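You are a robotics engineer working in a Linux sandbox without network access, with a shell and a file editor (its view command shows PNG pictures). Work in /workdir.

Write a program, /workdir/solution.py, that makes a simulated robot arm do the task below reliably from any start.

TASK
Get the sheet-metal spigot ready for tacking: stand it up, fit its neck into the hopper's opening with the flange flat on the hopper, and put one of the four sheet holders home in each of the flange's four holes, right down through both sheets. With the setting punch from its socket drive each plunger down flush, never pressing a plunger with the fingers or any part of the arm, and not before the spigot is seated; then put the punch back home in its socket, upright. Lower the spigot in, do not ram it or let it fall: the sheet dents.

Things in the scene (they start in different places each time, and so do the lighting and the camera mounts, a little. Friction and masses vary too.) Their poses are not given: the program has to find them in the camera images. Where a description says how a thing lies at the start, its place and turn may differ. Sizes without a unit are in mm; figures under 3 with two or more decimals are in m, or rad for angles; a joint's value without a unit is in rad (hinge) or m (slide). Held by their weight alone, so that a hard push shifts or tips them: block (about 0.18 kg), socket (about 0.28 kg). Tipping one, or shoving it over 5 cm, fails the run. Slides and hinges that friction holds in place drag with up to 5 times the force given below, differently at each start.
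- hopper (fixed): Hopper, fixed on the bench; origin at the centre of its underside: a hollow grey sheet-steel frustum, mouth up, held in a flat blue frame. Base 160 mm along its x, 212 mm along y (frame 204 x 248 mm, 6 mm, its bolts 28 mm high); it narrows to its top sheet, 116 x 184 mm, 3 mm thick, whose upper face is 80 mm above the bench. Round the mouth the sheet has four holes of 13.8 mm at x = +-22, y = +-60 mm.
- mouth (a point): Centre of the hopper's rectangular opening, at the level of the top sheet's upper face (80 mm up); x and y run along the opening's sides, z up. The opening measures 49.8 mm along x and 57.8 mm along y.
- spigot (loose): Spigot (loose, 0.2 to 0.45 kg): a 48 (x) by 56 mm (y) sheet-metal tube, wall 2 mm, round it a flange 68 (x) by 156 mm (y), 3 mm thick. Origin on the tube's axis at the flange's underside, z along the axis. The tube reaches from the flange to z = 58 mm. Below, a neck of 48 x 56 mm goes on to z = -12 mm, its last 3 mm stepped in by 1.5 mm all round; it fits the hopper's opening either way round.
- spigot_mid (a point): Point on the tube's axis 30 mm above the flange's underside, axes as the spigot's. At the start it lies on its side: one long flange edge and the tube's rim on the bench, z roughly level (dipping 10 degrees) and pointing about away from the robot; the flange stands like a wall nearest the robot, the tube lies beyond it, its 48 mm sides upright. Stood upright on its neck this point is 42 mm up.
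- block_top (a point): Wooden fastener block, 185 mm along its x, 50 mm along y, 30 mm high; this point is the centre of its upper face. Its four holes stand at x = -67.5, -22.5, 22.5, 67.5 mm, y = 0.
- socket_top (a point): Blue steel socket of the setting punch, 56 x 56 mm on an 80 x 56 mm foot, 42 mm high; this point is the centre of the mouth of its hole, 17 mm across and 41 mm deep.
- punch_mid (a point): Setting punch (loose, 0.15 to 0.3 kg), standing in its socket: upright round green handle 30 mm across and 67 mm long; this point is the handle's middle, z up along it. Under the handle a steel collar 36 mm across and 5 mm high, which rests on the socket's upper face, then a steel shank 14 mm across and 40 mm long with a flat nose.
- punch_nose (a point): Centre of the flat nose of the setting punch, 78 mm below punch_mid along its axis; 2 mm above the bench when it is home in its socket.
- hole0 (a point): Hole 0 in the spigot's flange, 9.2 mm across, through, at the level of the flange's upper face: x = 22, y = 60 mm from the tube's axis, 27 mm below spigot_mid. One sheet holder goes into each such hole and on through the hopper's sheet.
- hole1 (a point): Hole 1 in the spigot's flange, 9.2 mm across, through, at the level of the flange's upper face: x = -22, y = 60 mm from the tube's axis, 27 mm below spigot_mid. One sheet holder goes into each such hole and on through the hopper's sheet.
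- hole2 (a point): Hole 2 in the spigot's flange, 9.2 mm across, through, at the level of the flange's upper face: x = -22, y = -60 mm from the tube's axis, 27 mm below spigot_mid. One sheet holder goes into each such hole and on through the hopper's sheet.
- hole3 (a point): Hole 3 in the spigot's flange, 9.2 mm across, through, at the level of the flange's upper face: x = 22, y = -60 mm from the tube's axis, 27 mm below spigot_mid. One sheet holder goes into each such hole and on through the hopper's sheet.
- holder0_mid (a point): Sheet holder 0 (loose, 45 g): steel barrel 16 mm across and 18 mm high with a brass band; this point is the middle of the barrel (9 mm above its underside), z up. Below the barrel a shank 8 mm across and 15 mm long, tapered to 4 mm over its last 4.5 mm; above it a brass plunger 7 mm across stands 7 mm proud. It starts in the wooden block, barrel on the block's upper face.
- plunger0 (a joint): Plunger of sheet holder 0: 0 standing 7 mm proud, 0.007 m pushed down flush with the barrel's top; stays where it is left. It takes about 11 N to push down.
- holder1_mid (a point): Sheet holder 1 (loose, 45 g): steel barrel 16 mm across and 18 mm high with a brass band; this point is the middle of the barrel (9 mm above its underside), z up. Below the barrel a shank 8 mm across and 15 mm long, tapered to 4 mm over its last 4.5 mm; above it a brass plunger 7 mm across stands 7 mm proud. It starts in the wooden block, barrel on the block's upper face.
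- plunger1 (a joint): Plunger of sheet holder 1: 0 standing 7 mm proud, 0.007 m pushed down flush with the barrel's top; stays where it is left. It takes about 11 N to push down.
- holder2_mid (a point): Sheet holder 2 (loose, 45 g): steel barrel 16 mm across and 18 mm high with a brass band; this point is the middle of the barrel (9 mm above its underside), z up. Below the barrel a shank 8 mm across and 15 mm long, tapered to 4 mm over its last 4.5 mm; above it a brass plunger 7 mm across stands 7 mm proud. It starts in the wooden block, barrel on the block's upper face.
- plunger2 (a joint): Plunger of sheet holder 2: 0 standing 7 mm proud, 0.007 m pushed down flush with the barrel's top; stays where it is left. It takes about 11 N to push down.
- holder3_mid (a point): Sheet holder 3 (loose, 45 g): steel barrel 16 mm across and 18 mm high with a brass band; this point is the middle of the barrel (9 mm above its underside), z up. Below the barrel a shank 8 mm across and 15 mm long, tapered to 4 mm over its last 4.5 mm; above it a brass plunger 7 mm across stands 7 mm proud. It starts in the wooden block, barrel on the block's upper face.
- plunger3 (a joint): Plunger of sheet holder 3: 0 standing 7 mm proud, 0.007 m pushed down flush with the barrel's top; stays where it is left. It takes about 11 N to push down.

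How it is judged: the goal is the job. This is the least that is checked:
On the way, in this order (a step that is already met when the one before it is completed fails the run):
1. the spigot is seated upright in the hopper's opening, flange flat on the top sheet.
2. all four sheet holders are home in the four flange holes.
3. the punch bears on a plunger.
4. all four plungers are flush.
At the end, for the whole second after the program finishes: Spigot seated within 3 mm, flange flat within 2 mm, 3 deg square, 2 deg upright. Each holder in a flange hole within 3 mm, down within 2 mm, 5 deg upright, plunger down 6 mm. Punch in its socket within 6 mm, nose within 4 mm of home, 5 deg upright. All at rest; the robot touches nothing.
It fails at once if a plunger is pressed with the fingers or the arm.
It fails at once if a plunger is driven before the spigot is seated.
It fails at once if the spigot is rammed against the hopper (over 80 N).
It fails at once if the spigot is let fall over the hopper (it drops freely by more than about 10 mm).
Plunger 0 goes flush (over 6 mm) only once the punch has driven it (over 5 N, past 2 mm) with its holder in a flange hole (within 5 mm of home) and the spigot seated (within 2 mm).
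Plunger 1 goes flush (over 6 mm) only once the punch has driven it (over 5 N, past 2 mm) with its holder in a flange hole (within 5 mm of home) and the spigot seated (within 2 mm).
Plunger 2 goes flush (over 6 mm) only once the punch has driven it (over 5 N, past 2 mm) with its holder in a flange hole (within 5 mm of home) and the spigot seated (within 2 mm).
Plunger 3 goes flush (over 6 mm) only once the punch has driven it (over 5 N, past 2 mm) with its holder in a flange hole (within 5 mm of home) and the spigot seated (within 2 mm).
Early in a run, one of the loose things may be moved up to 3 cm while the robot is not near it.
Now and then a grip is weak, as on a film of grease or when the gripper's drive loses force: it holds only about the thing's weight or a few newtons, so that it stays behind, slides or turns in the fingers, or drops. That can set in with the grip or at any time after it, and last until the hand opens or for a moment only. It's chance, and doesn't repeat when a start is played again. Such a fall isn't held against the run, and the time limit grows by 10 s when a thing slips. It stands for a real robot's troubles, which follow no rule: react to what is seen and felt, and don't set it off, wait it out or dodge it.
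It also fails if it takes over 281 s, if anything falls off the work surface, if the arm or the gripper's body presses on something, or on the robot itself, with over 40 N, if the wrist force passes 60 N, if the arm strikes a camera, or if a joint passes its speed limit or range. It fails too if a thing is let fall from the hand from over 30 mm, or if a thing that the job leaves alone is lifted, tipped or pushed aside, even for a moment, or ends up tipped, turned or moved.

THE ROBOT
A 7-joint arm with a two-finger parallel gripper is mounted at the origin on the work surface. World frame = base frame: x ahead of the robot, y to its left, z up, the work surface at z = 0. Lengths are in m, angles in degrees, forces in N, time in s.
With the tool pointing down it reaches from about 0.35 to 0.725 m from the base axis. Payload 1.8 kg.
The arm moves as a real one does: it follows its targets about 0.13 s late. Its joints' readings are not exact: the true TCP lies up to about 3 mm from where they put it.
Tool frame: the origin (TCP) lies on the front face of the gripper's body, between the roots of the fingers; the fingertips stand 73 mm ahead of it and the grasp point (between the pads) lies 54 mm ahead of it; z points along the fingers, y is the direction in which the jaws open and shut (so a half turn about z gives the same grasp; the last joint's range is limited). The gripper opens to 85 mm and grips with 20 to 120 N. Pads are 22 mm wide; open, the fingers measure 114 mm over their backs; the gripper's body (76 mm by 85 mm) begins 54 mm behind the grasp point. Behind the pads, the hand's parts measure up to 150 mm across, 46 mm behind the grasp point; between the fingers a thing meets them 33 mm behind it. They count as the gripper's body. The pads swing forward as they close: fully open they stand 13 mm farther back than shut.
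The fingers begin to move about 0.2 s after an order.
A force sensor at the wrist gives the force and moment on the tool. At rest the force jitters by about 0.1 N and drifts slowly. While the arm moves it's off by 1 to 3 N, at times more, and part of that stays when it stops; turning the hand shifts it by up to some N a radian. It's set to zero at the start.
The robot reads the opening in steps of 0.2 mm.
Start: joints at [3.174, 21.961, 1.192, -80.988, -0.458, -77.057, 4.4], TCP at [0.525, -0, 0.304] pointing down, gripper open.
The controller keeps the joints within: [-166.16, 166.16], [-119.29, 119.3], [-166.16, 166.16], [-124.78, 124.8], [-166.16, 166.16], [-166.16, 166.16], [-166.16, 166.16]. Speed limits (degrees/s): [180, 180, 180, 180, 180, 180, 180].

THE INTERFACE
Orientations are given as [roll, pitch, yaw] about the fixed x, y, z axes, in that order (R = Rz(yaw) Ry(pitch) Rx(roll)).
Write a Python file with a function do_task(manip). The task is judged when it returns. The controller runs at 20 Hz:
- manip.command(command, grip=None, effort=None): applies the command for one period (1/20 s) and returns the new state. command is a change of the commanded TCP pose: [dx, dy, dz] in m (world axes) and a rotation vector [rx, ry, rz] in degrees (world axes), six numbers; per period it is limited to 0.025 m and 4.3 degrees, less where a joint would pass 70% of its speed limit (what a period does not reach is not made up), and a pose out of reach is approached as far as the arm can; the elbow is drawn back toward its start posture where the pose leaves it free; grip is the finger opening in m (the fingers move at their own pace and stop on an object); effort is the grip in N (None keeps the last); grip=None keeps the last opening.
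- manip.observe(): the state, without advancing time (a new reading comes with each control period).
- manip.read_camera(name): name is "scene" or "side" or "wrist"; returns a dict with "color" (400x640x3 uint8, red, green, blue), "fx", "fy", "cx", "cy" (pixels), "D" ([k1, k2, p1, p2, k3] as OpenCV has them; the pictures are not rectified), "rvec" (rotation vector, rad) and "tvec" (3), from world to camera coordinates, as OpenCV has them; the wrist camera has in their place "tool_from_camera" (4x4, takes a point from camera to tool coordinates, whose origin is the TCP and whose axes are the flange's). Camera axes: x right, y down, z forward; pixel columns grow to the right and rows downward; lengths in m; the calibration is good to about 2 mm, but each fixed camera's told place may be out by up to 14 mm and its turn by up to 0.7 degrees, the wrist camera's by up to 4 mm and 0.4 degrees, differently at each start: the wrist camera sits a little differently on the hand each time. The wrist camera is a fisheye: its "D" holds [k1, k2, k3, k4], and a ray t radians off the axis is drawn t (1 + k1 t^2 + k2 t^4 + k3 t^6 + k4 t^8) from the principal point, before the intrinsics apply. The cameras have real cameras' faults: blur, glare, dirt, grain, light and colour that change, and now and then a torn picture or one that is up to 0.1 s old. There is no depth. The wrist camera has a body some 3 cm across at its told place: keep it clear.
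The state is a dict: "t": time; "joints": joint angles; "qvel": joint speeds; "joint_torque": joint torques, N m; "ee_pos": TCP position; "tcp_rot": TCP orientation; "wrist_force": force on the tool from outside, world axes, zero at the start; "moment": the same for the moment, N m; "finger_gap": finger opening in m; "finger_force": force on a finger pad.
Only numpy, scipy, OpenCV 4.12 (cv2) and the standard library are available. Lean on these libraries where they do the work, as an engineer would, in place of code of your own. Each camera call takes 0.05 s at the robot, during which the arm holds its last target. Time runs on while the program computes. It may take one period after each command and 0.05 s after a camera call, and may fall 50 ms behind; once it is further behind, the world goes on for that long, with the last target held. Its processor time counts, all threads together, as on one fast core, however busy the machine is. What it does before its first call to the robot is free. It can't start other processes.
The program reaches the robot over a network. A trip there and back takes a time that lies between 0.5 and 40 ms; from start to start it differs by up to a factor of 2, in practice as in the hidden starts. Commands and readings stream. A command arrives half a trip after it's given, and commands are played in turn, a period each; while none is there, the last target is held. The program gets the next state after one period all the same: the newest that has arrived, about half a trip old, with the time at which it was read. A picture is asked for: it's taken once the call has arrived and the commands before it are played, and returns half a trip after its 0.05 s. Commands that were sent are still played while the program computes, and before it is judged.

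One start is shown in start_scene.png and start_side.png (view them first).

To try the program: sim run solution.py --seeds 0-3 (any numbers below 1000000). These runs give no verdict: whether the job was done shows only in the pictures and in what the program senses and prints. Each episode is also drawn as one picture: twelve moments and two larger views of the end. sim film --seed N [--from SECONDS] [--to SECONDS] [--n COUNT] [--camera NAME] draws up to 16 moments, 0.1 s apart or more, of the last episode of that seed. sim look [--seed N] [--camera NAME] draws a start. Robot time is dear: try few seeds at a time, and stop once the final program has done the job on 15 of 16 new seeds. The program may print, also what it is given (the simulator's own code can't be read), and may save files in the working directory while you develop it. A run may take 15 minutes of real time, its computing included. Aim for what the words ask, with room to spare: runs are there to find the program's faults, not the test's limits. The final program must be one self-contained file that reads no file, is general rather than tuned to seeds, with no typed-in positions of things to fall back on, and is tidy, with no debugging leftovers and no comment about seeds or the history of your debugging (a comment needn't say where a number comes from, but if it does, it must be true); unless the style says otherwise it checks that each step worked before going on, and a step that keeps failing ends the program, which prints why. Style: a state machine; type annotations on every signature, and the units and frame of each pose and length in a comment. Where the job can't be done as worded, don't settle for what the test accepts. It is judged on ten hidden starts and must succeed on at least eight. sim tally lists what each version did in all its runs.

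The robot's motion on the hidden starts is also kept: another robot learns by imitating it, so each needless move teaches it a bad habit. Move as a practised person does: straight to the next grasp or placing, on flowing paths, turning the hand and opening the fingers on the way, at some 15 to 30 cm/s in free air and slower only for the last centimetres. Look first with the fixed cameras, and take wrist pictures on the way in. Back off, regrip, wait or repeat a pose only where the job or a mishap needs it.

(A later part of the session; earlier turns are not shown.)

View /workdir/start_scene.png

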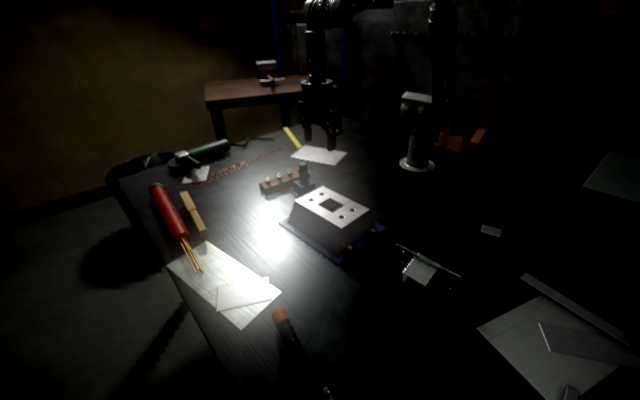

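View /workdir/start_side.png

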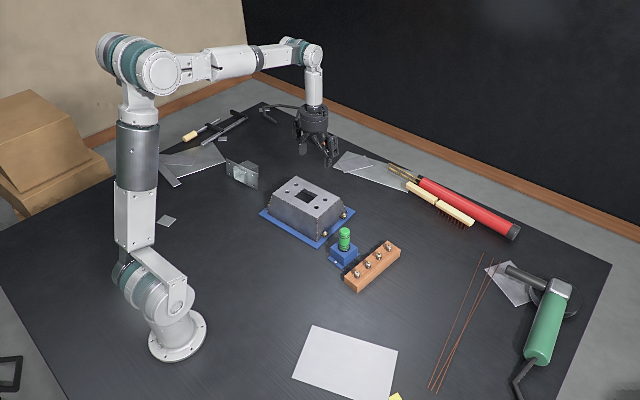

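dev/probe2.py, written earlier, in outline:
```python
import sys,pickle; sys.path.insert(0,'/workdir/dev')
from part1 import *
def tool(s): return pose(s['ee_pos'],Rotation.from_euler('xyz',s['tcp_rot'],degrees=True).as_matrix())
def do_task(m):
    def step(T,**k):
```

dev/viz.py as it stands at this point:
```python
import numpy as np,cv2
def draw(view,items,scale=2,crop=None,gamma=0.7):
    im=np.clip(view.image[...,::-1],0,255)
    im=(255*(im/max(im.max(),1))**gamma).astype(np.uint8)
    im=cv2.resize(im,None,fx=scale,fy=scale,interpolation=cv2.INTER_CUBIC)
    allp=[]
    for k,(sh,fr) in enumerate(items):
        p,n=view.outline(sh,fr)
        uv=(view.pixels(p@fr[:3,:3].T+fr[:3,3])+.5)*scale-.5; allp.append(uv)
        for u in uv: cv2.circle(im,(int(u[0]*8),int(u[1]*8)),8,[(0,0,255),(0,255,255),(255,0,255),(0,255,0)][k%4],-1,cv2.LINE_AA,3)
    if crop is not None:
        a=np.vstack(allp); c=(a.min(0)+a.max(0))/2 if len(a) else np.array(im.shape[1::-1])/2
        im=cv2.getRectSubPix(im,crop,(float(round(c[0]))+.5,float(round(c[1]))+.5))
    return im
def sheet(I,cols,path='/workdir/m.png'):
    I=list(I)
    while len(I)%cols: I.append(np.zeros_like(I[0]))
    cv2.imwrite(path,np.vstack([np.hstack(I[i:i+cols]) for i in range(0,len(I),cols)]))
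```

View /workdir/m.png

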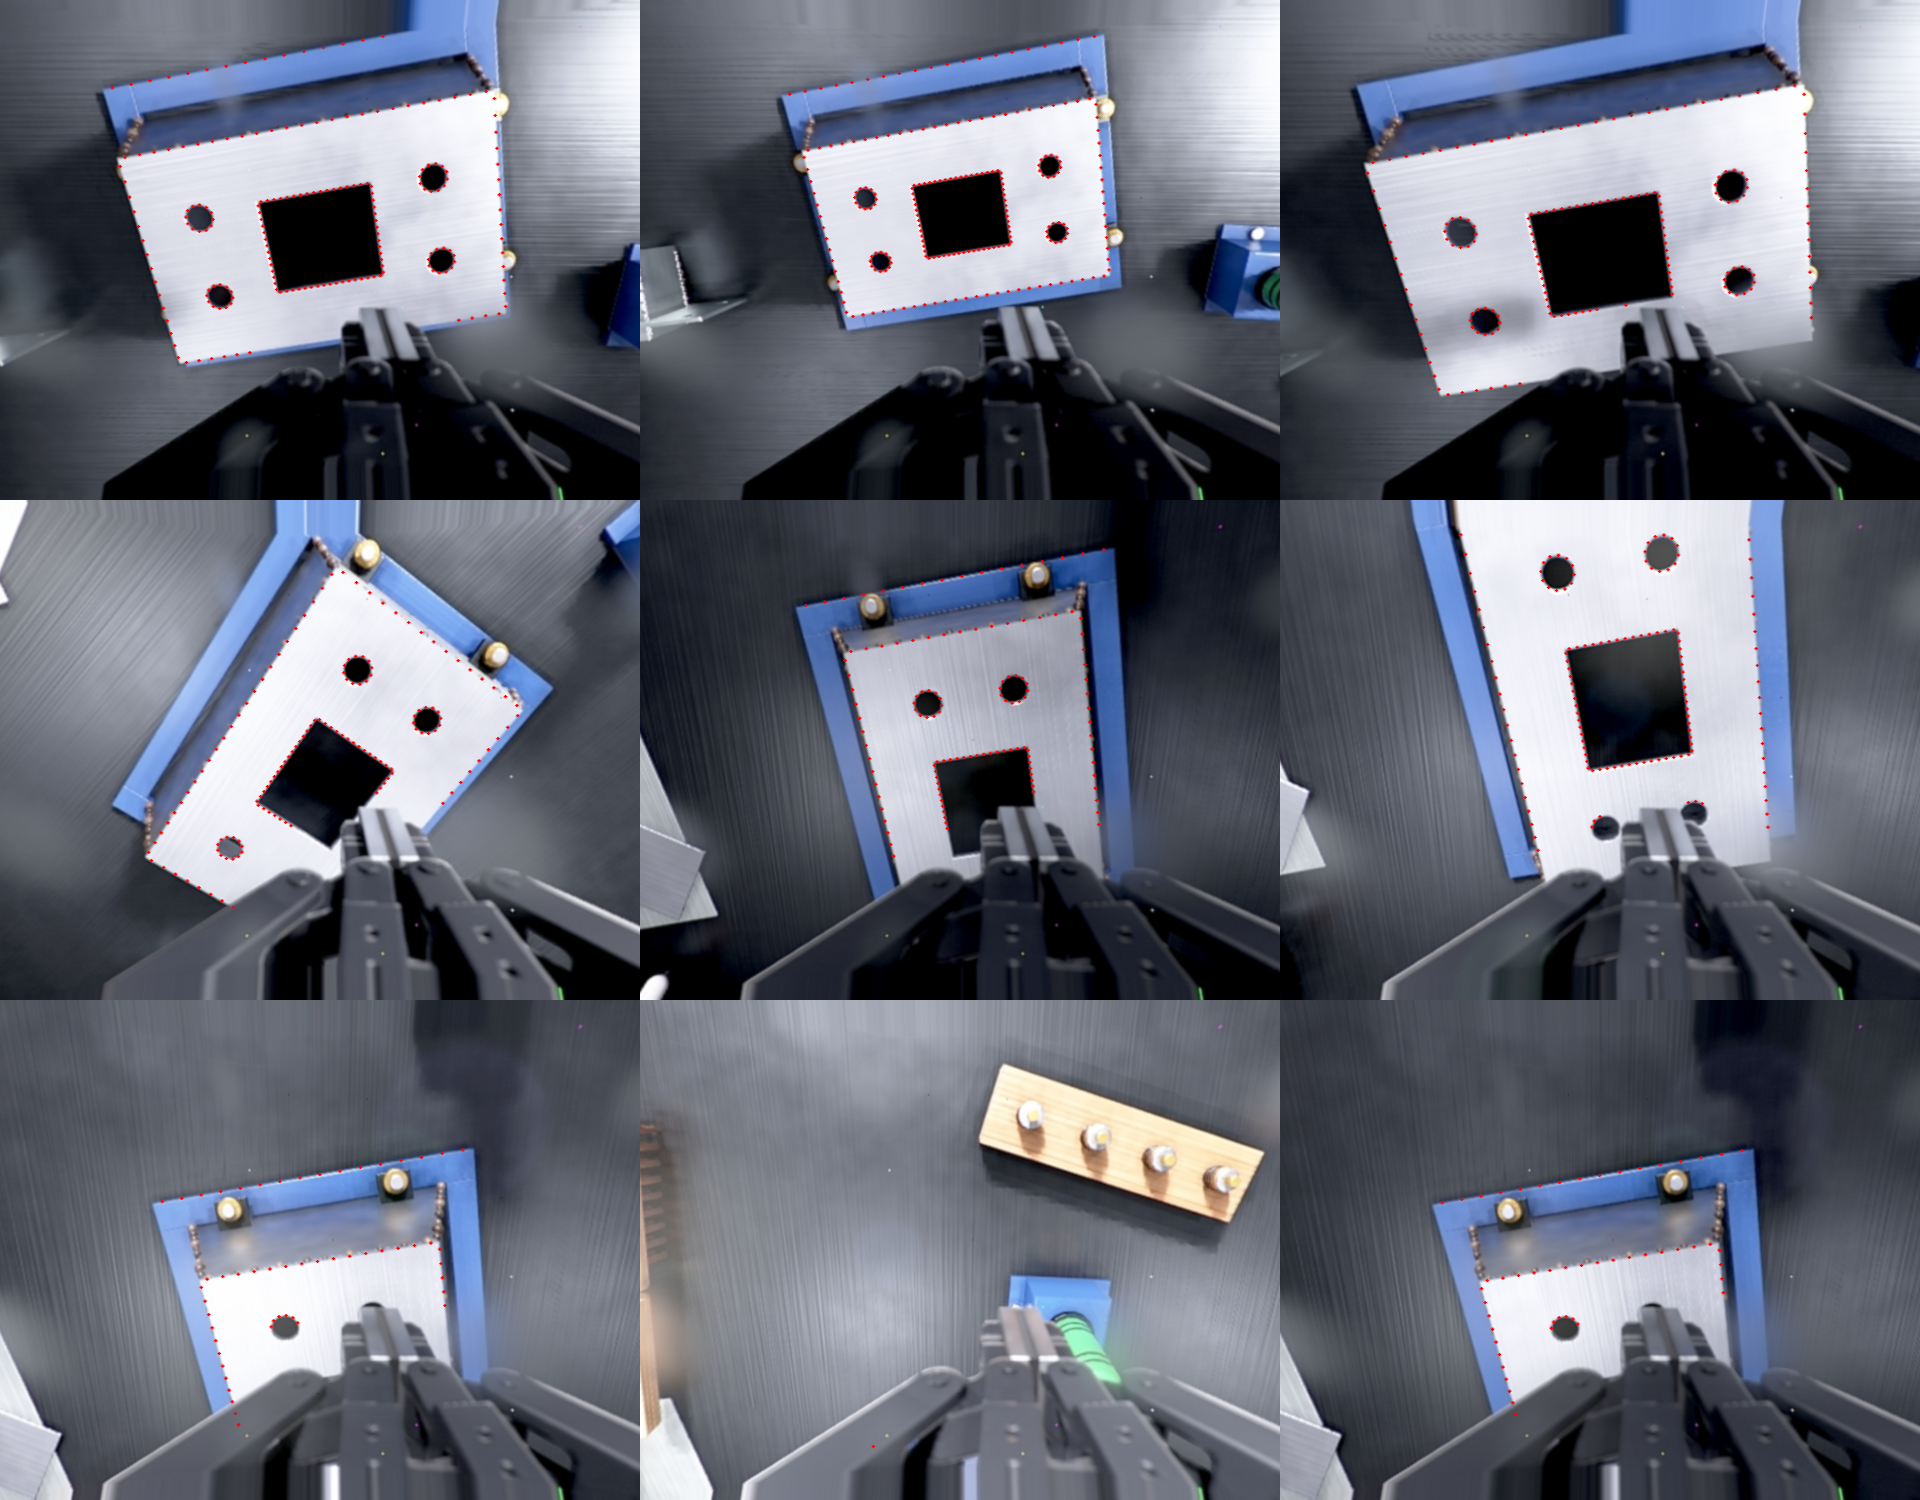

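```bash
cd /workdir; cat > dev/t3.py <<'E'
import sys,pickle,time; sys.path.insert(0,'/workdir/dev')
from probe2 import *; from viz import *
def hand_shape(gap):
    shape = Shape(5)
    half = gap / MM / 2
    back = 13*(gap/0.085)**2.5
    for side in (-1, 1):
        for dx, inner, outer, z0, z1 in ((23, half - 0.3, half + 8, -20, 20), (18, half + 6, half + 15, -26, 10),
                                         (40, half*0.5+6, half + 27, -55, -18)):
            middle = np.array([0, side * (inner + outer) / 2, -back])
            shape.box(0,0,0,0) if 0 else None
            lo,hi=corners_of(dx, outer - inner, z0) + middle, corners_of(dx, outer - inner, z1) + middle
            shape.solid(lo,hi)
            for P in (lo,hi):
                for a,b in zip(P,np.roll(P,1,0)): shape.line(a,b,.3)
            for a,b in zip(lo,hi): shape.line(a,b,.3)
    return shape
o=pickle.load(open('dev/data/probe0.pkl','rb'));I=[]
for d,s in [o['pics'][i] for i in (0,1,2,5)]:
    v=Lens(d).view(d['color'],tool(s)@d['tool_from_camera'])
    I.append(draw(v,[(hand_shape(s['finger_gap']),tool(s)@pose((0,0,.054)))],1.5,gamma=.5)[380:,200:])
sheet(I,2)
E
python3 dev/t3.py
```

View /workdir/m.png

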